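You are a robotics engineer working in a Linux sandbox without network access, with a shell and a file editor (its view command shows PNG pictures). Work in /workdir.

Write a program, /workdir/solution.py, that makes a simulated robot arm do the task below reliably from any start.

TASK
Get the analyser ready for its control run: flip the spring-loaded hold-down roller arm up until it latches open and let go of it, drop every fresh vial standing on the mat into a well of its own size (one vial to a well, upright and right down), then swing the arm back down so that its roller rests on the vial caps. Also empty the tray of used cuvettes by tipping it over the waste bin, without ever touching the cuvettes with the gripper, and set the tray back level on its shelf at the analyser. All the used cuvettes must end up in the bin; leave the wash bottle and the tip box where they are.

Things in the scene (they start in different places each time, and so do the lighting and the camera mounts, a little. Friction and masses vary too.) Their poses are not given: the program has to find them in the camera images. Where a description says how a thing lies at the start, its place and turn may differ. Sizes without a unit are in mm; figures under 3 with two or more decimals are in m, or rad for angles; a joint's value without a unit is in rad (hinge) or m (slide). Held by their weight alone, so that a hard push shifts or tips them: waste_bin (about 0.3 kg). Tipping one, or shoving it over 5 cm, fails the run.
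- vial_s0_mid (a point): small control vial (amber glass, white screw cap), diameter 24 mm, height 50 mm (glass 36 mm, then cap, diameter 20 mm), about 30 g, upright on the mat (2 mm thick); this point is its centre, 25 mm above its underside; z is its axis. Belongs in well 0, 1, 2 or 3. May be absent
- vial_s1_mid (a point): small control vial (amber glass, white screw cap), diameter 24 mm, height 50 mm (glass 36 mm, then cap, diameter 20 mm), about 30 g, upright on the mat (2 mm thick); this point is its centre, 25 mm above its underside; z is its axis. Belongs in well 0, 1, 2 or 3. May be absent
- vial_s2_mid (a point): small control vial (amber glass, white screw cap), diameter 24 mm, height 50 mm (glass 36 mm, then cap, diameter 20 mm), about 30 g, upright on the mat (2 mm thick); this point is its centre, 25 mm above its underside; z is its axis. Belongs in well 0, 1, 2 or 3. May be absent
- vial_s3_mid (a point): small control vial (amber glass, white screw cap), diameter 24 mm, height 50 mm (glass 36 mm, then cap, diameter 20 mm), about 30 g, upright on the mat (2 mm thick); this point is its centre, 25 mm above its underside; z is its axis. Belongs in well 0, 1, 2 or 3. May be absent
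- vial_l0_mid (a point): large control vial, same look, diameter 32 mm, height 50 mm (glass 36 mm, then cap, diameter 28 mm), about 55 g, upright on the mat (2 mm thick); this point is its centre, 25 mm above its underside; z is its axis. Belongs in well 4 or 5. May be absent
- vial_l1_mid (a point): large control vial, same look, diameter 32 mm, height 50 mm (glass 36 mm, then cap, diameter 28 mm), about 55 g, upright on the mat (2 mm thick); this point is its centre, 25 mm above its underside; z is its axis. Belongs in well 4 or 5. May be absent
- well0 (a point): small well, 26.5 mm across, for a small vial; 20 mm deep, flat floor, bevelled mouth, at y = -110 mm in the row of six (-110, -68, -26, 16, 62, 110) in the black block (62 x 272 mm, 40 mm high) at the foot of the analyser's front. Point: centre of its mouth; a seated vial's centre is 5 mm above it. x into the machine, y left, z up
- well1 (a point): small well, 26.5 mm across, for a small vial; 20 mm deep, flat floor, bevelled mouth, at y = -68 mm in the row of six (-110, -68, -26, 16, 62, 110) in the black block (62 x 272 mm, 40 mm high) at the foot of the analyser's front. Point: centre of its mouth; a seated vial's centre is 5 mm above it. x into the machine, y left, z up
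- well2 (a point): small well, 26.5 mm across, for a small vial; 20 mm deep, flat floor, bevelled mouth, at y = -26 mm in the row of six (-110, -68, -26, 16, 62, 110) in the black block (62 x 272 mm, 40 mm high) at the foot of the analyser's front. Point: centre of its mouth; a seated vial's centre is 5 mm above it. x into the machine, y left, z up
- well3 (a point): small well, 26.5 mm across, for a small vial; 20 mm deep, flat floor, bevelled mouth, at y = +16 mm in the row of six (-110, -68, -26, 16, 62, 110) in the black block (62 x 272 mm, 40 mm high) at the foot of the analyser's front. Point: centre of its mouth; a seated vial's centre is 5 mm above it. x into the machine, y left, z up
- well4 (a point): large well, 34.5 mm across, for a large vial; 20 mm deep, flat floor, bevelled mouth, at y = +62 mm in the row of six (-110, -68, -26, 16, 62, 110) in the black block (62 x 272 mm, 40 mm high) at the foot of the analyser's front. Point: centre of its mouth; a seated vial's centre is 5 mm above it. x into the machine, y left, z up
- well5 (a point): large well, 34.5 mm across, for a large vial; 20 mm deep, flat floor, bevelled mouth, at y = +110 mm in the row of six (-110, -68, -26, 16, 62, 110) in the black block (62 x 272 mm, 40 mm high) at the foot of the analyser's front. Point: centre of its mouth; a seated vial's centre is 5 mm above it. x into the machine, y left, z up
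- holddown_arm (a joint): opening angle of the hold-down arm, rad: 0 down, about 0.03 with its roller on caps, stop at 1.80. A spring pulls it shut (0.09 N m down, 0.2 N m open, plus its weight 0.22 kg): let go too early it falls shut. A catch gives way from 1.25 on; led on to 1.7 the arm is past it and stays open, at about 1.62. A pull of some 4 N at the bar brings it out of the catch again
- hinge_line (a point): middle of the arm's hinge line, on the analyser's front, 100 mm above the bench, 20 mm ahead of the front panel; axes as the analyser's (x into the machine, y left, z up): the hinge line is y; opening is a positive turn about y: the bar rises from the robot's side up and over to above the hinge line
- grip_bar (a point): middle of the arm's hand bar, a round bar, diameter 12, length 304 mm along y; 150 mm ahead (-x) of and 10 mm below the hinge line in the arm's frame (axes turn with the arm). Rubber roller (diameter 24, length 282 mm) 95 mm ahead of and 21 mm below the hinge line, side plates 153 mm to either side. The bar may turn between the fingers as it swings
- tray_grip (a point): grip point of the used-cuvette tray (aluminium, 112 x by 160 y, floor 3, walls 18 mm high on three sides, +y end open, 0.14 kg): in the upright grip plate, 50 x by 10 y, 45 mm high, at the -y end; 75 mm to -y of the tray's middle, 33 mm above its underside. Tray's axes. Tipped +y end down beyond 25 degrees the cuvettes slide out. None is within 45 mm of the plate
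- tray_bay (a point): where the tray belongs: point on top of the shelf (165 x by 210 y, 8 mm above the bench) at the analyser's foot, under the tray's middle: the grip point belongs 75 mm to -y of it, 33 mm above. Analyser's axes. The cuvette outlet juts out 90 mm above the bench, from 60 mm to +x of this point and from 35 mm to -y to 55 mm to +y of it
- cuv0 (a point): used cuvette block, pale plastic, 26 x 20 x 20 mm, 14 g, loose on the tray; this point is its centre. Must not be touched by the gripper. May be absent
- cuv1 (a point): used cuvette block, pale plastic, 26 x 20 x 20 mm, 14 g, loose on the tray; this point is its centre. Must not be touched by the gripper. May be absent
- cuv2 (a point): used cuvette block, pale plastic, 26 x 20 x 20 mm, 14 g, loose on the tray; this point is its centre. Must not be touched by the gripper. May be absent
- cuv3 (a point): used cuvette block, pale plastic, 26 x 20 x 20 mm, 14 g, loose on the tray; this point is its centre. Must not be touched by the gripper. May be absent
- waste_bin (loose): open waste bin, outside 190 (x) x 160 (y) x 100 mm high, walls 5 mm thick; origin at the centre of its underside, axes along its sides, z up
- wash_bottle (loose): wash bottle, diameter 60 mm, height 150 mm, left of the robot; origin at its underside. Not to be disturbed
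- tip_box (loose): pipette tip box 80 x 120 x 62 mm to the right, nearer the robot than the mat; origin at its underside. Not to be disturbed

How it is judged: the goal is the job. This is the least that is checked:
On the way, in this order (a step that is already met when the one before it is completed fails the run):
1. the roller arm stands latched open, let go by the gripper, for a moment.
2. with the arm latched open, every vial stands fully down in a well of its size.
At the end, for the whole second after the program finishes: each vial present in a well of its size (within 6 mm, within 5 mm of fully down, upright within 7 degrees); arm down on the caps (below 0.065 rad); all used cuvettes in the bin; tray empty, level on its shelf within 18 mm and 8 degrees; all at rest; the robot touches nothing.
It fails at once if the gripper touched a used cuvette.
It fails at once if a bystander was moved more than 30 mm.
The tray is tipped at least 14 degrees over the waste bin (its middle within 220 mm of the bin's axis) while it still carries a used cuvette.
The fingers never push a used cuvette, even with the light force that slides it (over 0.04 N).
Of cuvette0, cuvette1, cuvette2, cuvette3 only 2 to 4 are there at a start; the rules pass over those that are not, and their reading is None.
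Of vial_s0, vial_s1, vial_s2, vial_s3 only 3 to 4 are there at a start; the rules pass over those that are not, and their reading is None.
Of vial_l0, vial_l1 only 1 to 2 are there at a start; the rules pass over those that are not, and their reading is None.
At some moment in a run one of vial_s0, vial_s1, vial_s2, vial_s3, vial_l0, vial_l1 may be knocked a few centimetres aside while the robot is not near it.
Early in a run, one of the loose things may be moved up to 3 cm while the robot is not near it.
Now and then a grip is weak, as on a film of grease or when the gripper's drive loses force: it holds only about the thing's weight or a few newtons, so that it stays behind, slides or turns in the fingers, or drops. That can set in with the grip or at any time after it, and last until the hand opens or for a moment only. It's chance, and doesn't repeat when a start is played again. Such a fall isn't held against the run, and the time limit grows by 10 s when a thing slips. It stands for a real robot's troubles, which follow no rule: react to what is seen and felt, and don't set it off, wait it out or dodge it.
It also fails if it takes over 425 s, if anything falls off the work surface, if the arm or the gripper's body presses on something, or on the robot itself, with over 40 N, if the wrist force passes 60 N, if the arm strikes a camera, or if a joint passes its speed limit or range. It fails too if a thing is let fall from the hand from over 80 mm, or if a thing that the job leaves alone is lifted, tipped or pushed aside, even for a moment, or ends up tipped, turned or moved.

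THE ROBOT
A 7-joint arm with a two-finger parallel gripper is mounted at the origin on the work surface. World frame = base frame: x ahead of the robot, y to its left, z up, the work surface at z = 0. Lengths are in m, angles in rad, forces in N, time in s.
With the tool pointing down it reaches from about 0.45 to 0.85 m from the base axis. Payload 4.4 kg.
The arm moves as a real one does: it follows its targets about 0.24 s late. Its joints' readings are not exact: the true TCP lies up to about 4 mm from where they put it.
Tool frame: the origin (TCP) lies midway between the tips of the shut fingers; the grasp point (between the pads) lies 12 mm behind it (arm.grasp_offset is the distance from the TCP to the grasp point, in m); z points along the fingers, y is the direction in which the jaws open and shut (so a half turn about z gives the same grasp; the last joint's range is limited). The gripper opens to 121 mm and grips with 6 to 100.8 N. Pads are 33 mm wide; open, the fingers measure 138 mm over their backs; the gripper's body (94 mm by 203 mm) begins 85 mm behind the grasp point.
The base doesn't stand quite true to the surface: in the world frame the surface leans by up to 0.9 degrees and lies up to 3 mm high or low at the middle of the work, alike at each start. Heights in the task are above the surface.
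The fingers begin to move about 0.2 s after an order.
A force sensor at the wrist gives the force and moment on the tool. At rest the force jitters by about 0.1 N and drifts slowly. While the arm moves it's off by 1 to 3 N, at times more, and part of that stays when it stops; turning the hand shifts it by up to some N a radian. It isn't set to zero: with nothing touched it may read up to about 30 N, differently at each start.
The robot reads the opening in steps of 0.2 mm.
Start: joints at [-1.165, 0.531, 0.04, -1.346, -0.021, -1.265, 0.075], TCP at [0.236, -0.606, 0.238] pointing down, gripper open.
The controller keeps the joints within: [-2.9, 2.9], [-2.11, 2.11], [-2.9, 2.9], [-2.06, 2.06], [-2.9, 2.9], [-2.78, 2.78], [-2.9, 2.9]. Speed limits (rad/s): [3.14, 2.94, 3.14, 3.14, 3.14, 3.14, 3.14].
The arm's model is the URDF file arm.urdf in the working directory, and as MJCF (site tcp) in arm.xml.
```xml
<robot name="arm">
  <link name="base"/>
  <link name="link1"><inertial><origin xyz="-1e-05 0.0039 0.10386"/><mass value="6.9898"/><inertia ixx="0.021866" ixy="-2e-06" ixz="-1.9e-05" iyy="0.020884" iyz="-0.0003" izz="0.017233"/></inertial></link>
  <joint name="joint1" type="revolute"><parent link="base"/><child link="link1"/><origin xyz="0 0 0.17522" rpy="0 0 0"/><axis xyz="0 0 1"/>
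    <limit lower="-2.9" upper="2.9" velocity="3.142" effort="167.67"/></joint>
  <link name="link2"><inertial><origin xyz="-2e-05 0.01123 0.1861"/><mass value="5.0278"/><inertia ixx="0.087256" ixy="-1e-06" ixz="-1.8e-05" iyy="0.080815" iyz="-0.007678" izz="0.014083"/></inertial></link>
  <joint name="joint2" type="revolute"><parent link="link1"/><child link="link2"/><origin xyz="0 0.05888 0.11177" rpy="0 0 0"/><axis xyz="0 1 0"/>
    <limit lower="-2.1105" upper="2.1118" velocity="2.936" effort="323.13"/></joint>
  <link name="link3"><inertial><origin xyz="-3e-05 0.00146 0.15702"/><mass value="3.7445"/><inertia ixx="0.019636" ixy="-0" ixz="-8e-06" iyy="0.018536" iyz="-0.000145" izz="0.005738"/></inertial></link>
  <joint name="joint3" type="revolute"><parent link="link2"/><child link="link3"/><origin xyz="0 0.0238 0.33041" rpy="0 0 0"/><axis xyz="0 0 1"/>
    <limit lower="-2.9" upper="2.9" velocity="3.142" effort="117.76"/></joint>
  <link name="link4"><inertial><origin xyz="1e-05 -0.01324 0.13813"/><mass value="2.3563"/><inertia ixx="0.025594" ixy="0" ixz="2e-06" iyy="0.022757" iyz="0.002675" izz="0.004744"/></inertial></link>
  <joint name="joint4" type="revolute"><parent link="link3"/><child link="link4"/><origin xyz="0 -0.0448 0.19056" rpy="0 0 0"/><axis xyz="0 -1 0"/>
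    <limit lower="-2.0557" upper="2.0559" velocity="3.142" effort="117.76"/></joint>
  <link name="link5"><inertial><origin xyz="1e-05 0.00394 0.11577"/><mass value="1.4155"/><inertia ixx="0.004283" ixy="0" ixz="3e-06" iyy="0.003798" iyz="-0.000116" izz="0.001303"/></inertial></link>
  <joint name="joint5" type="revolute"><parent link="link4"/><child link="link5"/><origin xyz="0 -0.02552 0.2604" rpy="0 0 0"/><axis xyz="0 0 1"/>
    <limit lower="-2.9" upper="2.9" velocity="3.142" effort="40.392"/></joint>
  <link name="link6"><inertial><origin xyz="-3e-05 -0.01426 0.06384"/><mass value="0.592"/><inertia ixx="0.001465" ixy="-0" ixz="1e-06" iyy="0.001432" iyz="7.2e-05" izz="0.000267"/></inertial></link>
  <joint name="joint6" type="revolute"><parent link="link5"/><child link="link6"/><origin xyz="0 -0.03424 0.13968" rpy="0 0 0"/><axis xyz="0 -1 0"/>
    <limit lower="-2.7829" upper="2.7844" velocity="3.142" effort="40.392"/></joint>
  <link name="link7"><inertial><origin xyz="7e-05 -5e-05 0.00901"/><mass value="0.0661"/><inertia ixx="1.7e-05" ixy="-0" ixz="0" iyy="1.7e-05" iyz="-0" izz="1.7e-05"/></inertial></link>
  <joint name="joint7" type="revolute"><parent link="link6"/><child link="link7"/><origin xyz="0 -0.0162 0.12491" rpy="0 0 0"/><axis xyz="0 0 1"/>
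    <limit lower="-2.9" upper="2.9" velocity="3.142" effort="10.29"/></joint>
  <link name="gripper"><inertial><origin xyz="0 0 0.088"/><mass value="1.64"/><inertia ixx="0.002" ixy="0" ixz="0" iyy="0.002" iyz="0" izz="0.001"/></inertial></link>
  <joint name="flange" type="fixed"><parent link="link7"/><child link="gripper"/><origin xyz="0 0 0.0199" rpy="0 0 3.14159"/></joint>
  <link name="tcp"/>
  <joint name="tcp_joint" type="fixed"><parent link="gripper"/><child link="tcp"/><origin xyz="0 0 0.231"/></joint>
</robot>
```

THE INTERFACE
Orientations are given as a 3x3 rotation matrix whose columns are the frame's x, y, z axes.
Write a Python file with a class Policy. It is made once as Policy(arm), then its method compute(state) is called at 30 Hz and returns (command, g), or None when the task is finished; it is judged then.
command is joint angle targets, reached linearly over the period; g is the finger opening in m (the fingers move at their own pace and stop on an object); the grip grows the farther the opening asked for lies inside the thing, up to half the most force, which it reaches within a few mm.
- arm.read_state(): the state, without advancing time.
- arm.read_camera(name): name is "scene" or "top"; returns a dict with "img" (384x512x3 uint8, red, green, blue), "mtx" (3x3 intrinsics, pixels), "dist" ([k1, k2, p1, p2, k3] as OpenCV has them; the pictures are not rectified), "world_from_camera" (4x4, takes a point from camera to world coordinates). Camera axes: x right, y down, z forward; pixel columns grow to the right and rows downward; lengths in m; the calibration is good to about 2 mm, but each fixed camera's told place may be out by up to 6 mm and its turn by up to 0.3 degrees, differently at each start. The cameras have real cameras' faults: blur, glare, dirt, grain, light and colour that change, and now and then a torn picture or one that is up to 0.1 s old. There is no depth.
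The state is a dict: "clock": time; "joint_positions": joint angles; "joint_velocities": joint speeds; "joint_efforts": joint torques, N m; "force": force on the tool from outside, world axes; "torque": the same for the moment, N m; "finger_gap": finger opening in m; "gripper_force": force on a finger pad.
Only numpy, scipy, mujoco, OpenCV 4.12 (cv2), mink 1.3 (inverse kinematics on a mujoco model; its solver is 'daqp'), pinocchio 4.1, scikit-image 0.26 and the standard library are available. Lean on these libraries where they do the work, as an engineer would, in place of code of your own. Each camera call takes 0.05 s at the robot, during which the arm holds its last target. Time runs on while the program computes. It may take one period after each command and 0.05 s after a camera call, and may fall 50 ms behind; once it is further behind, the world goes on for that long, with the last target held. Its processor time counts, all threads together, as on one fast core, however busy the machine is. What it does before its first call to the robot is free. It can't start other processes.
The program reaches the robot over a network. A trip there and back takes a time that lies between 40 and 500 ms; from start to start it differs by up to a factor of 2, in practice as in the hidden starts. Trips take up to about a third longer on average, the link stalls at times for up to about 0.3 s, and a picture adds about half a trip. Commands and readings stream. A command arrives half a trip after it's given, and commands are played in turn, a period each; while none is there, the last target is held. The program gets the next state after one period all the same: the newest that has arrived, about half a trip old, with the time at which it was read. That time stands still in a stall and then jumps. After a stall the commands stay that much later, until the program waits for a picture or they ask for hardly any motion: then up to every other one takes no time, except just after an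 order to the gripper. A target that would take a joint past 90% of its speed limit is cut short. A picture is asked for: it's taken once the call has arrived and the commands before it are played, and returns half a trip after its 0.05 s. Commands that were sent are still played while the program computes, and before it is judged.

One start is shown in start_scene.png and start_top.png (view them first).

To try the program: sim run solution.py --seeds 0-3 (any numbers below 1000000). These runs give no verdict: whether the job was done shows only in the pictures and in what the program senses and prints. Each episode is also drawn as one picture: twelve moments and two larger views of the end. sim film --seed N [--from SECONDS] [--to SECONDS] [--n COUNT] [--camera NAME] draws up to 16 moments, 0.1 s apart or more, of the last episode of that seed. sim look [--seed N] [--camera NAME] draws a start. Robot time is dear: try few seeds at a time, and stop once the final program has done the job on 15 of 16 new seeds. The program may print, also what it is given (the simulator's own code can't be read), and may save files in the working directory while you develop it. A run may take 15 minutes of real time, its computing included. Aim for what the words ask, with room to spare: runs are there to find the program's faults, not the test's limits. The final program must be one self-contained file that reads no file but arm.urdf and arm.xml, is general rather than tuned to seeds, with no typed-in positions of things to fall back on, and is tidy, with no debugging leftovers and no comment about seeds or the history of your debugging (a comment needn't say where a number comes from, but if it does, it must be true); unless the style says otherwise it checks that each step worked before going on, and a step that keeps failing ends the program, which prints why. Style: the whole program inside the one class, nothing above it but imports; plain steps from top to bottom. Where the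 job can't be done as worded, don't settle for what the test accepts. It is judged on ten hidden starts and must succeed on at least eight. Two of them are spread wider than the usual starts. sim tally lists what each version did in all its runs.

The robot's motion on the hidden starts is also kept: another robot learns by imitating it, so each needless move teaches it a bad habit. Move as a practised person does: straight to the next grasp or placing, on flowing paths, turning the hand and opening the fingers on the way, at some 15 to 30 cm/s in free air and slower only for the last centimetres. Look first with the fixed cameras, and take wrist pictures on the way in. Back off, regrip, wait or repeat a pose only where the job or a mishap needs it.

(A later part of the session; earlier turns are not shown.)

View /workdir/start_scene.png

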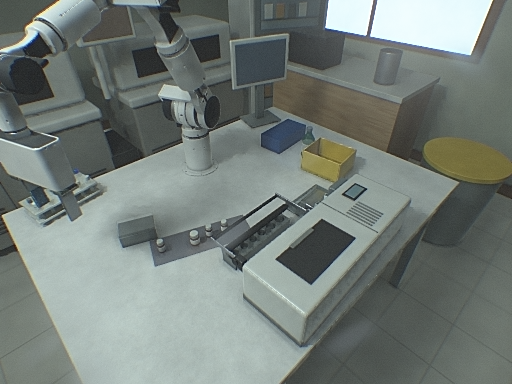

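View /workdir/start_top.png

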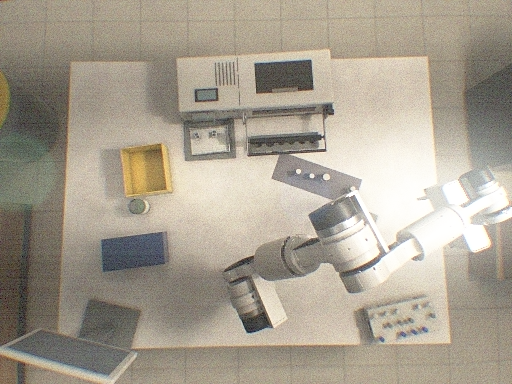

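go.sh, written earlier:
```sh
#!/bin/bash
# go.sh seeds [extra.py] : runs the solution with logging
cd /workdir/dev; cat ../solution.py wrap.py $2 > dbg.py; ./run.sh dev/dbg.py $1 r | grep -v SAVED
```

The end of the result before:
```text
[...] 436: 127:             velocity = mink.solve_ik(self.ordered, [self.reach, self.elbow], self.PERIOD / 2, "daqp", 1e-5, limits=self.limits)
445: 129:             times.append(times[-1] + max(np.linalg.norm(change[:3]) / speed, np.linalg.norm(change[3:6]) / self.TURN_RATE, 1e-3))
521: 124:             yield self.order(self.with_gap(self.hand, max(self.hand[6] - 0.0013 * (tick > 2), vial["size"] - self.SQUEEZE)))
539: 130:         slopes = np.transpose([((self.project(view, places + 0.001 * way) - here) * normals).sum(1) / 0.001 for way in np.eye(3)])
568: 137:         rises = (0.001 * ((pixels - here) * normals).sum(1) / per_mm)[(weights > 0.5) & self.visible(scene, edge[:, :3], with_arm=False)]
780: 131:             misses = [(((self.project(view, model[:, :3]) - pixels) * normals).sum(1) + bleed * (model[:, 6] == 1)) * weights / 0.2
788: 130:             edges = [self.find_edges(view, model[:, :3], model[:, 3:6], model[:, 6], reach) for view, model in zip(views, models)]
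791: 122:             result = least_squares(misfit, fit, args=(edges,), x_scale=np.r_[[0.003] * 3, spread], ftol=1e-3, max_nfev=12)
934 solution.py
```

```bash
cd /workdir/dev && cat > t.py <<'E'
from ed import Ed
with Ed() as e:
    I=' '*29
    e.rep('(self.raised(grasp, 0.055), self.FAST), (self.raised(grasp, 0.02)','(self.raised(grasp, 0.055), self.FAST),\n'+I+'(self.raised(grasp, 0.02)')
    e.rep('''(self.raised(mouth, 0.034), self.FAST),
                             (self.raised(mouth, 0.005), self.NEAR), (self.raised(mouth, -0.016), self.SLOW), until=watch)''','''(self.raised(mouth, 0.034), self.FAST),
                             (self.raised(mouth, 0.005), self.NEAR), (self.raised(mouth, -0.016), self.SLOW),
                             until=watch)''')
    e.rep('gap, yaw=yaw) for yaw in np.radians(np.arange(-90','gap, yaw=yaw)\n                  for yaw in np.radians(np.arange(-90')
    e.rep('''            block = self.sample(top["grey"], self.project(top, seat + np.array([[[-0.025, 0, -0.03], [0.026, 0.012, -0.03]]])))
''','''            beside = seat + np.array([[[-0.025, 0, -0.03], [0.026, 0.012, -0.03]]])
            block = self.sample(top["grey"], self.project(top, beside))
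''')
    e.rep('(self.raised(grasp, 0.09), self.FAST), (self.raised(grasp, 0.03)','(self.raised(grasp, 0.09), self.FAST),\n'+I+'(self.raised(grasp, 0.03)')
    a=e.s.index('        self.swivel = 0.0\n        for _ in range(self.TRIES):'); b=e.s.index('            yield from self.release(self.BAR_OPENING)\n            scene, top = self.picture("scene"), self.picture("top")\n            if not self.arm_is_up')
    e.s=e.s[:a]+'''        self.swivel = 0.0
        x, y, z, yaw, _, _, gap, _ = self.hand
        way_up = [(self.pose([x - 0.01, y, max(z, 0.11)], gap, yaw=yaw), self.BRISK),
                  (self.pose([-0.11, y / 2, 0.18], self.BAR_OPENING, yaw=-0.2), self.FAST),
                  (self.pose([-0.06, 0, 0.28], self.BAR_OPENING, yaw=-1.3), self.FAST)]
        for _ in range(self.TRIES):
            start = at_bar(self.LATCHED, self.BAR_OPENING)
            yield from self.move(*way_up, (self.raised(start, 0.055), self.FAST), (start, self.NEAR))
            if (yield from self.grip(self.BAR_SIZE)):
                self.feel_bar(start[0])
                arc = [(at_bar(angle, self.hand[6]), self.BRISK if angle > 0.15 else self.SLOW)
                       for angle in np.linspace(self.LATCHED, self.ON_CAPS + 0.005, 30)]
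                yield from self.move(*arc, until=self.hand_is_empty)
'''+e.s[b:]
    e.rep('''            print("The arm is still up; taking hold again.")
''','''            print("The arm is still up; taking hold again.")
            way_up = [(self.raised(self.hand, 0.28 - self.hand[2]), self.BRISK)]
''')
    e.rep('''(self.raised(wide, 0.125), self.FAST), (self.raised(wide, 0.04), self.FAST),
                             (self.raised(wide, 0.017), self.NEAR), (grasp, self.NEAR))''','''(self.raised(wide, 0.125), self.FAST),
                             (self.raised(wide, 0.04), self.FAST), (self.raised(wide, 0.017), self.NEAR),
                             (grasp, self.NEAR))''')
    e.rep('lip=True) for height, tilt','lip=True)\n                     for height, tilt')
    e.rep('self.PERIOD / 2, "daqp", 1e-5, limits=self.limits)','self.PERIOD / 2, "daqp", 1e-5,\n                                     limits=self.limits)')
    e.rep('''            change = pose - poses[-1]
            times.append(times[-1] + max(np.linalg.norm(change[:3]) / speed, np.linalg.norm(change[3:6]) / self.TURN_RATE, 1e-3))
''','''            way, turn = np.linalg.norm((pose - poses[-1])[:6].reshape(2, 3), axis=1)
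            times.append(times[-1] + max(way / speed, turn / self.TURN_RATE, 1e-3))
''')
    e.rep('''            yield self.order(self.with_gap(self.hand, max(self.hand[6] - 0.0013 * (tick > 2), vial["size"] - self.SQUEEZE)))
''','''            closer = max(self.hand[6] - 0.0013 * (tick > 2), vial["size"] - self.SQUEEZE)
            yield self.order(self.with_gap(self.hand, closer))
''')
    e.rep('''    def search_outline(''','''    def edge_shifts(self, view, places, normals, ways):
        """How many pixels each point moves along its normal for a millimetre each of these ways."""
        here = self.project(view, places)
        return np.transpose([((self.project(view, places + 0.001 * way) - here) * normals).sum(1) for way in ways])

    def search_outline(''')
    e.rep('''np.transpose([((self.project(view, places + 0.001 * way) - here) * normals).sum(1) / 0.001 for way in np.eye(3)])''','self.edge_shifts(view, places, normals, np.eye(3)) / 0.001')
    e.rep('''            here = self.project(view, places)
            misses = ((pixels - here) * normals).sum(1)
            slopes = np.transpose([((self.project(view, places + 0.001 * way) - here) * normals).sum(1)
                                   for way in (*np.eye(3)[:2], ring[:, :3])])
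''','''            misses = ((pixels - self.project(view, places)) * normals).sum(1)
            slopes = self.edge_shifts(view, places, normals, (*np.eye(3)[:2], ring[:, :3]))
''')
    a=e.s.index('        pixels, normals, weights = self.find_edges(scene, edge[:, :3]'); b=e.s.index('        return np.percentile(rises')
    e.s=e.s[:a]+'''        places = edge[:, :3]
        pixels, normals, weights = self.find_edges(scene, places, edge[:, 3:6], edge[:, 6], 4)
        misses = ((pixels - self.project(scene, places)) * normals).sum(1)
        rises = 0.001 * misses / self.edge_shifts(scene, places, normals, np.eye(3)[2:])[:, 0]
        rises = rises[(weights > 0.5) & self.visible(scene, places, with_arm=False)]
'''+e.s[b:]
    e.rep('''            misses = [(((self.project(view, model[:, :3]) - pixels) * normals).sum(1) + bleed * (model[:, 6] == 1)) * weights / 0.2
                      for view, model, (pixels, normals, weights), bleed in zip(views, models, edges, fit[9::7])]
''','''            misses = []
            for view, model, (pixels, normals, weights), bleed in zip(views, models, edges, fit[9::7]):
                across = ((self.project(view, model[:, :3]) - pixels) * normals).sum(1)
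                misses.append((across + bleed * (model[:, 6] == 1)) * weights / 0.2)
''')
    e.rep('model[:, 6], reach) for view, model in','model[:, 6], reach)\n                     for view, model in')
    e.rep('x_scale=np.r_[[0.003] * 3, spread], ftol','x_scale=np.r_[[0.003] * 3, spread],\n                                   ftol')
E
python t.py; cd ..; awk 'length>120{print NR": "length": "$0}' solution.py; cd dev; ./go.sh 40-43 | grep -v -e corr
```

```text
seed 40: ran (55.2 s, 0.46 s of it while the program computed)
  peaks (forces smoothed over 0.04 s; joint_speed as a share of its limit): {'wrist_N': 14.94, 'joint_speed': 0.51}
  printed:
    0.7 list sw 0.48 s(-272,-184)? s(-260,-133)? L(-246,-77)? s(-241,-24)?
    7.1 release peak 14 F [-5.9  0.2 -5.3] gap 11.5 f 24.0
    8.6 up True
    8.6 list sw 0.48 s(-273,-184) s(-260,-133) L(-246,-77) s(-241,-24)
    14.6 release peak 3 F [ 0.4  0.1 -0.6] gap 23.4 f 18.2
    20.8 release peak 7 F [0.1 0.3 0.3] gap 31.4 f 18.7
    27.3 release peak 7 F [ 0.3  0.2 -0.9] gap 23.4 f 17.6
    33.6 release peak 5 F [ 0.5  0.4 -2. ] gap 23.4 f 17.9
    39.9 release peak 15 F [-2.5 -2.4 -1.1] gap 11.2 f 10.6
    41.3 up False
    41.3 rise -1.7
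    41.3 tray [ -3.5   6.  -25. ] contrast 0.55
    41.3 bin [-0.23  0.62] yaw 0.0
    51.1 release peak 7 F [ 0.6 -0.6 -0.6] gap 10.0 f 18.8
    53.8 tray [  1.  -1. -20.] contrast 0.03
    Done.
seed 41: ran (56.33 s, 0.5 s of it while the program computed)
  peaks (forces smoothed over 0.04 s; joint_speed as a share of its limit): {'wrist_N': 17.76, 'joint_speed': 0.48}
  printed:
    0.9 list sw 0.35 s(-222,36)? L(-190,-183)? s(-190,-70)? s(-178,-127)?
    7.9 release peak 14 F [  0.8   0.  -12.4] gap 11.4 f 19.4
    9.6 up True
    9.6 list sw 0.35 s(-222,36) L(-190,-183) s(-190,-70) s(-178,-127)
    15.8 release peak 3 F [ 0.   0.  -0.4] gap 23.4 f 18.0
    21.6 release peak 24 F [ 1.5  2.4 -0.6] gap 23.4 f 17.6
    27.6 release peak 24 F [ 4.5  2.1 -0.5] gap 23.4 f 18.3
    34.4 release peak 18 F [ 0.8  0.9 -0.3] gap 31.4 f 19.0
    40.8 release peak 16 F [-0.6 -3.1 -1.3] gap 11.2 f 10.6
    42.5 up False
    42.5 rise -0.9
    42.5 tray [-2.   0.5  0. ] contrast 0.34
    42.5 bin [-0.07  0.56] yaw 0.0
    51.9 release peak 8 F [0.8 0.5 0. ] gap 10.0 f 18.8
    54.8 tray [  1.5  -1.  -25. ] contrast 0.04
    Done.
seed 42: ran (62.63 s, 0.46 s of it while the program computed)
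  peaks (forces smoothed over 0.04 s; joint_speed as a share of its limit): {'wrist_N': 15.62, 'joint_speed': 0.48}
  printed:
    0.8 list sw 0.35 L(-242,-236)? s(-235,-121)? s(-235,-67)? s(-227,-179)? s(-218,40)?
    7.4 release peak 18 F [-1.6 -1.  -6.2] gap 11.5 f 27.3
    9.1 up True
    9.1 list sw 0.35 L(-242,-236) s(-235,-121) s(-235,-67) s(-227,-179) s(-218,40)
    15.2 release peak 2 F [ 0.4  0.4 -0.6] gap 23.4 f 17.4
    21.2 release peak 15 F [ 1.3  0.1 -0.4] gap 23.4 f 17.5
    27.4 release peak 12 F [ 1.4  1.6 -1.1] gap 23.4 f 17.6
    33.6 release peak 16 F [ 2.7  1.1 -0.1] gap 23.4 f 18.3
    40.8 release peak 16 F [6.6 3.  1.2] gap 31.4 f 20.1
    47.1 release peak 15 F [-0.5 -3.1 -2.1] gap 11.2 f 10.6
    48.8 up False
    48.8 rise -0.9
    48.8 tray [-8.   5.5 35. ] contrast 0.50
    48.8 bin [-0.24  0.53] yaw 0.0
    58.3 release peak 7 F [ 1.3 -0.3  0.1] gap 10.0 f 18.8
    61.1 tray [  0.5  -0.5 -10. ] contrast 0.04
    Done.
seed 43: ran (56.82 s, 0.41 s of it while the program computed)
  peaks (forces smoothed over 0.04 s; joint_speed as a share of its limit): {'wrist_N': 14.12, 'joint_speed': 0.51}
  printed:
    0.9 list sw 0.69 s(-236,151)? L(-222,93)? s(-212,43)? s(-210,-71)?
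    7.4 release peak 14 F [-2.9  4.6 -2.6] gap 11.2 f 11.3
    9.2 up True
    9.2 list sw 0.69 s(-236,151) L(-222,93) s(-212,43) s(-210,-71)
    15.8 release peak 3 F [-0.3 -0.1 -0.4] gap 23.4 f 19.4
    16.7 conf L(-222,93)? s(-212,43)? s(-210,-71)
    23.0 release peak 8 F [ 0.3  0.4 -1.4] gap 31.4 f 20.6
    29.0 release peak 6 F [ 0.6  0.7 -1.7] gap 23.4 f 19.6
    34.8 release peak 6 F [ 0.7 -0.1 -1.4] gap 23.4 f 19.9
    41.1 release peak 14 F [ 0.5 -3.1 -2.6] gap 11.2 f 10.0
    42.8 up False
    42.8 rise -2.8
    42.8 tray [ -6.5  -2.  -40. ] contrast 0.46
    42.8 bin [-0.14  0.62] yaw 0.0
    52.4 release peak 8 F [ 0.7 -0.8 -1. ] gap 10.0 f 18.9
    55.3 tray [  3.  -2. -15.] contrast 0.04
    Done.
seed 40 drawn, picture: /workdir/pics/film_50_40.png
seed 41 drawn, picture: /workdir/pics/film_50_41.png
seed 42 drawn, picture: /workdir/pics/film_50_42.png
seed 43 drawn, picture: /workdir/pics/film_50_43.png
4 run
```

```bash
cd /workdir/dev && cat > t.py <<'E'
from off import *
P=policy(); R=[]
for n in [30,31,32,33,34,35,36,37,40,41,42,43]:
    p,V,L=replay(P,'r%d'%n); g=None
    for i,(a,b) in enumerate(zip(L,L[1:])):
        if 'load_a_vial' in a['tag'] and 'grip' in a['tag'] and 'grip' not in b['tag']: g=i
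        if g and 'load_a_vial' in b['tag'] and 'release' in b['tag'] and 'release' not in a['tag']:
            S=[l for l in L[g:i+5] if l['p'][0]>-.11 and l['p'][2]<.072]
            if S and S[-1]['p'][2]<.052:
                F=np.array([l['force'] for l in S])-np.median([l['force'] for l in S[:4]],axis=0); F=F@p.axes
                d=(S[-1]['p']-S[-1]['hand'][:3])*1e3
                print(n,'org',p.origin[:2],'yaw %.2f'%np.arctan2(p.axes[1,0],p.axes[0,0]),'vial',(L[g]['hand'][:2]*1e3).round(),'well %4.0f'%(S[-1]['hand'][1]*1e3),'peak',F[np.linalg.norm(F,axis=1).argmax()].round(),'defl',d[:2].round(1),'off',(S[-1]['off']*1e3).round(1))
            g=None
E
python t.py
```

```text
30 org [ 0.62 -0.26] yaw 0.01 vial [-205.  131.] well  110 peak [-0.  1. -1.] defl [ 0.1 -0. ] off [-3.3  0.7 -1. ]
30 org [ 0.62 -0.26] yaw 0.01 vial [-214.   77.] well   16 peak [ 0. -1. -0.] defl [0.2 0. ] off [-3.3  0.7 -1. ]
30 org [ 0.62 -0.26] yaw 0.01 vial [-225.   27.] well  -26 peak [ 0. -1.  1.] defl [0.2 0. ] off [-3.3  0.7 -1. ]
30 org [ 0.62 -0.26] yaw 0.01 vial [-243.  -82.] well  -68 peak [ 1. -2.  0.] defl [ 0.4 -0.1] off [-3.3  0.7 -1. ]
30 org [ 0.62 -0.26] yaw 0.01 vial [-222.  -34.] well   62 peak [ 1. -2.  1.] defl [0.4 0.1] off [-3.3  0.7 -1. ]
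30 org [ 0.62 -0.26] yaw 0.01 vial [-250. -142.] well -110 peak [ 3.  0. 11.] defl [ 0.2 -0.2] off [-3.3  0.7 -1. ]
31 org [ 0.67 -0.2 ] yaw -0.01 vial [-186.  -27.] well  110 peak [ 0.  0. -1.] defl [ 0.  -0.1] off [ 0.1 -0.1 -1.5]
31 org [ 0.67 -0.2 ] yaw -0.01 vial [-184.  -84.] well   16 peak [ 1. -0. -0.] defl [ 0. -0.] off [ 0.1 -0.1 -1.5]
31 org [ 0.67 -0.2 ] yaw -0.01 vial [-207. -132.] well  -26 peak [-1. -0.  1.] defl [-0.1 -0. ] off [ 0.1 -0.1 -1.5]
31 org [ 0.67 -0.2 ] yaw -0.01 vial [-194. -193.] well  -68 peak [0. 0. 2.] defl [ 0. -0.] off [ 0.1 -0.1 -1.5]
31 org [ 0.67 -0.2 ] yaw -0.01 vial [-218. -202.] well -110 peak [ -6. -13.  57.] defl [ 0.6 -0.5] off [ 0.1 -0.1 -1.5]
32 org [ 0.66 -0.17] yaw 0.06 vial [-222.  202.] well   16 peak [0. 1. 1.] defl [-0.  -0.2] off [-3.8  4.8 -0.1]
32 org [ 0.66 -0.17] yaw 0.06 vial [-213.  253.] well  110 peak [ 1.  0. -0.] defl [0. 0.] off [-3.8  4.8 -0.1]
32 org [ 0.66 -0.17] yaw 0.06 vial [-226.  141.] well  -26 peak [-0. -0. -0.] defl [0. 0.] off [-3.8  4.8 -0.1]
32 org [ 0.66 -0.17] yaw 0.06 vial [-210.   33.] well  -68 peak [-0. -1. -0.] defl [ 0. -0.] off [-3.8  4.8 -0.1]
33 org [ 0.63 -0.17] yaw -0.05 vial [-201.  125.] well   16 peak [ 0.  1. -0.] defl [0.  0.2] off [-2.3 -1.1  3.3]
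33 org [ 0.63 -0.17] yaw -0.05 vial [-210.   68.] well  110 peak [ 0.  1. -0.] defl [0.  0.1] off [-2.3 -1.1  3.3]
33 org [ 0.63 -0.17] yaw -0.05 vial [-210.   17.] well  -26 peak [-1.  0. -1.] defl [0.  0.1] off [-2.3 -1.1  3.3]
33 org [ 0.63 -0.17] yaw -0.05 vial [-234.  -33.] well  -68 peak [-1. -0. -1.] defl [0.1 0.1] off [-2.3 -1.1  3.3]
33 org [ 0.63 -0.17] yaw -0.05 vial [-248. -144.] well   62 peak [-0.  1.  0.] defl [0.1 0.4] off [-2.3 -1.1  3.3]
33 org [ 0.63 -0.17] yaw -0.05 vial [-230.  -93.] well -110 peak [ 1. -0. -1.] defl [0.1 0.1] off [-2.3 -1.1  3.3]
34 org [ 0.65 -0.18] yaw -0.01 vial [-190.   97.] well   16 peak [ 1. -0.  0.] defl [ 0.1 -0.1] off [-2.9 -2.1 -1.4]
34 org [ 0.65 -0.18] yaw -0.01 vial [-183.   43.] well  -26 peak [-0.  1. -1.] defl [0.1 0.1] off [-2.9 -2.1 -1.4]
34 org [ 0.65 -0.18] yaw -0.01 vial [-181.  -71.] well  110 peak [ 3.  1. 15.] defl [ 2.  -0.2] off [-2.9 -2.1 -1.4]
34 org [ 0.65 -0.18] yaw -0.01 vial [-202.  -11.] well  -68 peak [-1.  1. -0.] defl [0.1 0.1] off [-2.9 -2.1 -1.4]
34 org [ 0.65 -0.18] yaw -0.01 vial [-181. -125.] well -110 peak [ 0. -0.  1.] defl [0.1 0.2] off [-2.9 -2.1 -1.4]
34 org [ 0.65 -0.18] yaw -0.01 vial [-215. -145.] well   62 peak [ 6.  2. 16.] defl [ 3.8 -0.4] off [-2.9 -2.1 -1.4]
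35 org [ 0.66 -0.18] yaw 0.07 vial [-211.   79.] well   16 peak [ 0. -0. -0.] defl [ 0.1 -0.1] off [-1.7 -2.3 -1. ]
35 org [ 0.66 -0.18] yaw 0.07 vial [-258.  -21.] well  110 peak [ 0.  0. -1.] defl [0.1 0.3] off [-1.7 -2.3 -1. ]
35 org [ 0.66 -0.18] yaw 0.07 vial [-245.   29.] well   62 peak [-1.  1. -1.] defl [0.1 0.3] off [-1.7 -2.3 -1. ]
35 org [ 0.66 -0.18] yaw 0.07 vial [-317. -120.] well  -26 peak [-1.  0. -0.] defl [0.1 0.1] off [-1.7 -2.3 -1. ]
35 org [ 0.66 -0.18] yaw 0.07 vial [-222. -140.] well  -68 peak [ 5.  6. 24.] defl [ 3.9 -0.4] off [-1.7 -2.3 -1. ]
36 org [ 0.63 -0.23] yaw -0.02 vial [-201.   90.] well   16 peak [0. 0. 1.] defl [ 0. -0.] off [-4.8  1.2 -0.6]
36 org [ 0.63 -0.23] yaw -0.02 vial [-263.   -5.] well  -26 peak [2. 0. 0.] defl [ 0.2 -0.1] off [-4.8  1.2 -0.6]
36 org [ 0.63 -0.23] yaw -0.02 vial [-283.  -54.] well  -68 peak [ 1. -0. -1.] defl [0.3 0.5] off [-4.8  1.2 -0.6]
36 org [ 0.63 -0.23] yaw -0.02 vial [-303. -107.] well  110 peak [-0.  0.  2.] defl [0.1 0.4] off [-4.8  1.2 -0.6]
36 org [ 0.63 -0.23] yaw -0.02 vial [-236.   97.] well -110 peak [-1.  0.  0.] defl [0.3 0.2] off [-4.8  1.2 -0.6]
37 org [ 0.67 -0.17] yaw 0.03 vial [-211.  156.] well  110 peak [ 1. -0. -0.] defl [0.  0.1] off [2.4 1.8 0. ]
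37 org [ 0.67 -0.17] yaw 0.03 vial [-229.  100.] well   16 peak [-0.  1.  0.] defl [0.  0.1] off [2.4 1.8 0. ]
37 org [ 0.67 -0.17] yaw 0.03 vial [-265.   -2.] well  -26 peak [ 0.  0. -1.] defl [0.  0.1] off [2.4 1.8 0. ]
37 org [ 0.67 -0.17] yaw 0.03 vial [-288.  -54.] well   62 peak [ 1. -1.  0.] defl [0.3 0.4] off [2.4 1.8 0. ]
37 org [ 0.67 -0.17] yaw 0.03 vial [-237.   38.] well  -68 peak [-0.  0.  1.] defl [-0.  -0.1] off [2.4 1.8 0. ]
40 org [ 0.65 -0.16] yaw -0.08 vial [-241.  -19.] well   16 peak [-0.  1.  1.] defl [-0.   0.1] off [-3.8  1.7 -0.5]
40 org [ 0.65 -0.16] yaw -0.08 vial [-246.  -77.] well  110 peak [-0. -1. -0.] defl [-0.   0.2] off [-3.8  1.7 -0.5]
40 org [ 0.65 -0.16] yaw -0.08 vial [-260. -133.] well  -26 peak [ 0. -1. -0.] defl [0.1 0.2] off [-3.8  1.7 -0.5]
40 org [ 0.65 -0.16] yaw -0.08 vial [-273. -184.] well  -68 peak [-1.  0.  1.] defl [0.  0.2] off [-3.8  1.7 -0.5]
41 org [ 0.67 -0.16] yaw 0.05 vial [-222.   41.] well   16 peak [1. 1. 0.] defl [-0.  -0.2] off [-4.3  3.  -0.9]
41 org [ 0.67 -0.16] yaw 0.05 vial [-190.  -70.] well  -26 peak [ 3.  7. 22.] defl [0.1 0.1] off [-4.3  3.  -0.9]
41 org [ 0.67 -0.16] yaw 0.05 vial [-178. -127.] well  -68 peak [ 4.  6. 23.] defl [0.7 0.3] off [-4.3  3.  -0.9]
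41 org [ 0.67 -0.16] yaw 0.05 vial [-190. -183.] well  110 peak [ 3.  4. 18.] defl [0.  0.1] off [-4.3  3.  -0.9]
42 org [ 0.67 -0.18] yaw 0.03 vial [-218.   43.] well   16 peak [0. 1. 1.] defl [ 0.1 -0.2] off [-0.3  0.  -0.6]
42 org [ 0.67 -0.18] yaw 0.03 vial [-235.  -67.] well  -26 peak [ 2.  2. 15.] defl [ 0.1 -0.1] off [-0.3  0.  -0.6]
42 org [ 0.67 -0.18] yaw 0.03 vial [-235. -121.] well  -68 peak [ 3.  0. 12.] defl [0.1 0.1] off [-0.3  0.  -0.6]
42 org [ 0.67 -0.18] yaw 0.03 vial [-227. -179.] well -110 peak [ 4.  2. 17.] defl [ 0.7 -0.2] off [-0.3  0.  -0.6]
42 org [ 0.67 -0.18] yaw 0.03 vial [-242. -236.] well  110 peak [ 4.  3. 15.] defl [ 2.6 -0.1] off [-0.3  0.  -0.6]
43 org [ 0.66 -0.2 ] yaw 0.05 vial [-236.  153.] well   16 peak [-1. -0. -1.] defl [ 0. -0.] off [-2.9  1.5  3.2]
43 org [ 0.66 -0.2 ] yaw 0.05 vial [-222.   93.] well  110 peak [-0. -0. -1.] defl [0.1 0.2] off [-2.9  1.5  3.2]
43 org [ 0.66 -0.2 ] yaw 0.05 vial [-212.   43.] well  -26 peak [-0.  0. -1.] defl [0.1 0.2] off [-2.9  1.5  3.2]
43 org [ 0.66 -0.2 ] yaw 0.05 vial [-210.  -71.] well  -68 peak [ 0. -1.  0.] defl [0.1 0.2] off [-2.9  1.5  3.2]
```

```bash
cd /workdir/dev && cat > t.py <<'E'
from off import *
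from ed import Ed
with Ed() as e:
    e.rep('''    LID = 0.1504
''','''    CAP_SEEN_AT = (-0.004, 0.0004)                  # how far to +x a cap shows: slope along y, and at y = 0
    LID = 0.1504
''')
    e.rep('''        in_hand = (vial["place"] - tcp[:2]) @ axes[:2, 0]
''','''        place = vial["place"] - [np.polyval(self.CAP_SEEN_AT, vial["place"][1]), 0]
        in_hand = (place - tcp[:2]) @ axes[:2, 0]
''')
    e.rep('''        self.vial_count = max(self.vial_count, self.loaded() + len(self.vials))
''','''        sizes = [cap["size"] for cap in self.vials] + [self.WELLS[y] for y in self.WELLS if y not in self.free_wells]
        self.vial_count = max(self.vial_count, max(sizes.count(self.SMALL), 3) + max(sizes.count(self.LARGE), 1))
''')
    e.rep("self.vial_count = 4                         # there are at least four in all","self.vial_count = 4                         # at least three small ones and a large one")
    e.rep('''        yield from self.open_arm()
        yield from self.load_vials()
        view = yield from self.close_arm()
''','''        for _ in range(2):
            yield from self.open_arm()
            yield from self.load_vials()
            view = yield from self.close_arm()
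            if not any(cap["sure"] for cap in self.find_caps(view)):
                break
            print("A vial still stands on the mat.")
        else:
            raise self.GiveUp("not every vial could be put into a well")
''')
P=policy()
for n in [0,1,3,5,30,31,32,33,34,35,36,37,40,41,42,43]:
    p,V,L=replay(P,'r%d'%n); tops=[v for v in V if v['name']=='top']; p.arm_angle=.03
    print(n,[[(round(c['quality'],2),bool(c['sure'])) for c in p.find_caps(v)] for v in tops[-2:]])
E
python t.py
```

```text
0 [[], [(np.float64(0.41), False)]]
1 [[(np.float64(0.38), False), (np.float64(0.5), False)], [(np.float64(0.41), False), (np.float64(0.39), False)]]
3 [[], []]
5 [[(np.float64(0.36), False)], [(np.float64(0.41), False), (np.float64(0.37), False)]]
30 [[(np.float64(0.36), False)], [(np.float64(0.36), False), (np.float64(0.46), False)]]
31 [[(np.float64(0.57), False), (np.float64(0.4), False)], []]
32 [[], []]
33 [[(np.float64(0.42), False)], [(np.float64(0.39), False), (np.float64(0.41), False), (np.float64(0.4), False)]]
34 [[(np.float64(0.42), False), (np.float64(0.51), False)], [(np.float64(0.42), False)]]
35 [[(np.float64(0.46), False), (np.float64(0.37), False)], [(np.float64(0.45), False), (np.float64(0.39), False), (np.float64(0.39), False)]]
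36 [[], [(np.float64(0.41), False)]]
37 [[(np.float64(0.37), False)], [(np.float64(0.41), False)]]
40 [[(np.float64(0.37), False), (np.float64(0.37), False)], [(np.float64(0.36), False), (np.float64(0.35), False)]]
41 [[], []]
42 [[(np.float64(0.36), False), (np.float64(0.38), False)], [(np.float64(0.36), False), (np.float64(0.37), False)]]
43 [[(np.float64(0.35), False)], []]
```

```bash
cd /workdir/dev && cat > t.py <<'E'
from ed import Ed
with Ed() as e:
    e.rep('any(cap["sure"] for cap in self.find_caps(view))','any(cap["quality"] > self.PLAIN for cap in self.find_caps(view))')
    e.rep('''        sizes = [cap["size"] for cap in self.vials] + [self.WELLS[y] for y in self.WELLS if y not in self.free_wells]
''','''        sizes = [cap["size"] for cap in self.vials if cap["quality"] > self.PLAIN]
        sizes += [size for y, size in self.WELLS.items() if y not in self.free_wells]
''')
    e.rep("quality < 0.8 and not","quality < self.PLAIN and not")
    e.rep('''    MAT_TOP, VIAL''','''    PLAIN = 0.8                                     # the quality of fit that leaves no doubt of a cap
    MAT_TOP, VIAL''')
E
python t.py; cd ..; sed -n 1,135p solution.py; sim run solution.py --seeds 100-103
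```

```text
import cv2
import mink
import mujoco
import numpy as np
from scipy.ndimage import convolve1d, maximum_filter
from scipy.optimize import least_squares
from scipy.signal import correlate
from scipy.spatial.transform import Rotation


class Policy:
    """Loads the control vials into the analyser and empties its cuvette tray.

    Places are in the analyser's frame, which the cameras find at the start: the origin is on the
    bench under the middle of the hinge line, x points into the machine, y left and z up.
    A hand pose is [x, y, z, yaw, roll, pitch, finger gap, swivel] of the TCP. With its three angles
    zero the fingers point down and the jaws move along y. The swivel swings the elbow to the left,
    which lets the hand come nearer to the robot's base.
    """

    PERIOD = 1 / 30
    FAST, BRISK, NEAR, SLOW = 0.27, 0.16, 0.08, 0.045       # hand speeds, m/s
    TURN_RATE = 1.5                                 # rad/s
    TRIES = 4

    # The rig, and the analyser's own parts in its frame, as measured in pictures and by touch.
    BASE_TURN = 0.006                               # the arm stands turned this far left of its readings
    BENCH_LEAN, BENCH_HEIGHT = (-0.0066, -0.0073, 0.0), -0.0013    # rotation vector; height at x = 0.6
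    FOCAL_ERROR = 0.0036
    BODY_SEEN_AT = np.array([0, -0.0024, 0])        # where the gripper's body shows, from where it is
    CAP_SEEN_AT = (-0.004, 0.0004)                  # how far to +x a cap shows: slope along y, and at y = 0
    LID = 0.1504
    HATCH = (0.0752, 0.1949, -0.1115, 0.1078, LID)                 # x from, x to, y from, y to, z
    DISPLAY = (0.0552, 0.1051, 0.2524, 0.3421, LID + 0.001)
    SHELF = (-0.1469, 0.0181, 0.2014, 0.4114, 0.008)
    BAY = np.array([-0.0645, 0.306, 0.008])

    ROW_X, BLOCK_TOP, WELL_DEPTH = -0.095, 0.040, 0.020
    SMALL, LARGE = 0.024, 0.032                     # vial diameters
    WELLS = {0.110: LARGE, 0.062: LARGE, 0.016: SMALL, -0.026: SMALL, -0.068: SMALL, -0.110: SMALL}
    CAP_RADII = {SMALL: 0.0094, LARGE: 0.0135}      # as the caps' tops show in pictures
    PLAIN = 0.8                                     # the quality of fit that leaves no doubt of a cap
    MAT_TOP, VIAL_HEIGHT = 0.002, 0.050
    BAR, ROLLER = (-0.150, -0.010), (-0.095, -0.021)    # x and z from the hinge line, arm down
    HINGE_Z, LATCHED, ON_CAPS = 0.100, 1.62, 0.03
    BAR_SIZE, BAR_OPENING = 0.012, 0.046
    TRAY_SHUT, TRAY_OPENING = 0.0095, 0.030
    SQUEEZE = 0.001                                 # grips with about 15 N
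    GRIP_HEIGHT = 0.024                             # fingertips above a vial's underside

    class GiveUp(Exception):
        """A step keeps failing."""

    def __init__(self, arm):
        self.arm = arm
        model = mujoco.MjModel.from_xml_path("arm.xml")
        self.ordered, self.measured = mink.Configuration(model), mink.Configuration(model)
        self.reach = mink.FrameTask("tcp", "site", 1.0, 0.5)
        self.elbow = mink.PostureTask(model, [0, 0, 0.02, 0, 0, 0, 0])
        model.joint("joint6").range[1] = -0.2       # keeps the wrist from flipping over
        self.limits = [mink.ConfigurationLimit(model, min_distance_from_limits=0.025),
                       mink.VelocityLimit(model, {f"joint{i}": 2.2 for i in range(1, 8)})]
        self.state = None
        self.hand = None                            # the hand pose ordered last
        self.origin, self.axes = None, None         # the analyser's frame in the world
        self.cameras = {}                           # name: corrected (place, axes) in that frame
        self.offset = np.zeros(3)                   # true TCP less the TCP by the joint readings
        self.offset_cov = np.eye(3) * 0.004 ** 2
        self.swivel = 0.0
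        self.arm_angle = 0.0
        self.vials = []                             # those still to be loaded
        self.phantoms = []                          # seen as vials, but the fingers found nothing there
        self.vial_count = 4                         # at least three small ones and a large one
        self.free_wells = dict(self.WELLS)
        self.steps = self.job()

    def compute(self, state):
        self.state = state
        try:
            return next(self.steps, None)
        except self.GiveUp as reason:
            print("Stopped:", reason)
            return None

    # ------------------------------------------------------------------ the job

    def job(self):
        self.look_at_the_bench()
        for _ in range(2):
            yield from self.open_arm()
            yield from self.load_vials()
            view = yield from self.close_arm()
            if not any(cap["quality"] > self.PLAIN for cap in self.find_caps(view)):
                break
            print("A vial still stands on the mat.")
        else:
            raise self.GiveUp("not every vial could be put into a well")
        yield from self.empty_tray(view)
        print("Done.")

    def look_at_the_bench(self):
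        for _ in range(self.TRIES):
            views = [self.picture("scene"), self.picture("top")]
            if self.find_analyser(views):
                break
        else:
            raise self.GiveUp("the cameras do not show the analyser")
        joints = self.state["joint_positions"]
        tcp, axes = self.hand_frame(joints)
        self.ordered.update(joints)
        angles = Rotation.from_matrix(axes * [1, -1, -1]).as_euler("ZXY")
        self.hand = np.r_[tcp, angles, self.state["finger_gap"], -joints[2]]
        self.list_vials(views[1])

    def open_arm(self):
        """Leads the arm up by its bar, past the catch, and lets go."""
        def at_bar(angle, gap):
            # The bar rolls along a pad towards the fingertips as it turns, so the hand rises with it.
            depth = 0.023 - 0.005 * min(angle, 1.1)
            return self.pose(self.on_arm(self.BAR, angle) - [0, 0, depth], gap, yaw=-np.pi / 2)

        for _ in range(self.TRIES):
            start = at_bar(0, self.BAR_OPENING)
            yield from self.move((self.raised(start, 0.05), self.FAST), (start, self.NEAR))
            if not (yield from self.grip(self.BAR_SIZE)):
                yield from self.move((self.raised(start, 0.05), self.NEAR))
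                continue
            view = self.picture("scene")
            self.feel_bar(start[0])
            self.sight_hand(view)
            arc = [(at_bar(angle, self.hand[6]), self.BRISK) for angle in np.linspace(0, 1.71, 30)]
            yield from self.move(*arc, until=self.hand_is_empty)
            yield from self.release(self.BAR_OPENING)
            scene, top = self.picture("scene"), self.picture("top")
            if self.arm_is_up(top):
seed 100: ran (73.48 s, 1.47 s of it while the program computed)
  peaks (forces smoothed over 0.04 s; joint_speed as a share of its limit): {'wrist_N': 13.96, 'joint_speed': 0.52}
  printed:
    A vial is not seen where it stood.
    Done.
seed 101: ran (57.43 s, 0.67 s of it while the program computed)
  peaks (forces smoothed over 0.04 s; joint_speed as a share of its limit): {'wrist_N': 17.64, 'joint_speed': 0.51}
  printed:
    Done.
seed 102: ran (60.55 s, 1.57 s of it while the program computed)
  peaks (forces smoothed over 0.04 s; joint_speed as a share of its limit): {'wrist_N': 20.48, 'joint_speed': 0.51}
  printed:
    A vial is not seen where it stood.
    Done.
seed 103: ran (60.41 s, 0.56 s of it while the program computed)
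  peaks (forces smoothed over 0.04 s; joint_speed as a share of its limit): {'wrist_N': 14.57, 'joint_speed': 0.47}
  printed:
    Done.
seed 100 drawn, picture: /workdir/pics/film_54_100.png
seed 101 drawn, picture: /workdir/pics/film_54_101.png
seed 102 drawn, picture: /workdir/pics/film_54_102.png
seed 103 drawn, picture: /workdir/pics/film_54_103.png
4 run
```

View /workdir/pics/film_54_100.png

View /workdir/pics/film_54_102.png

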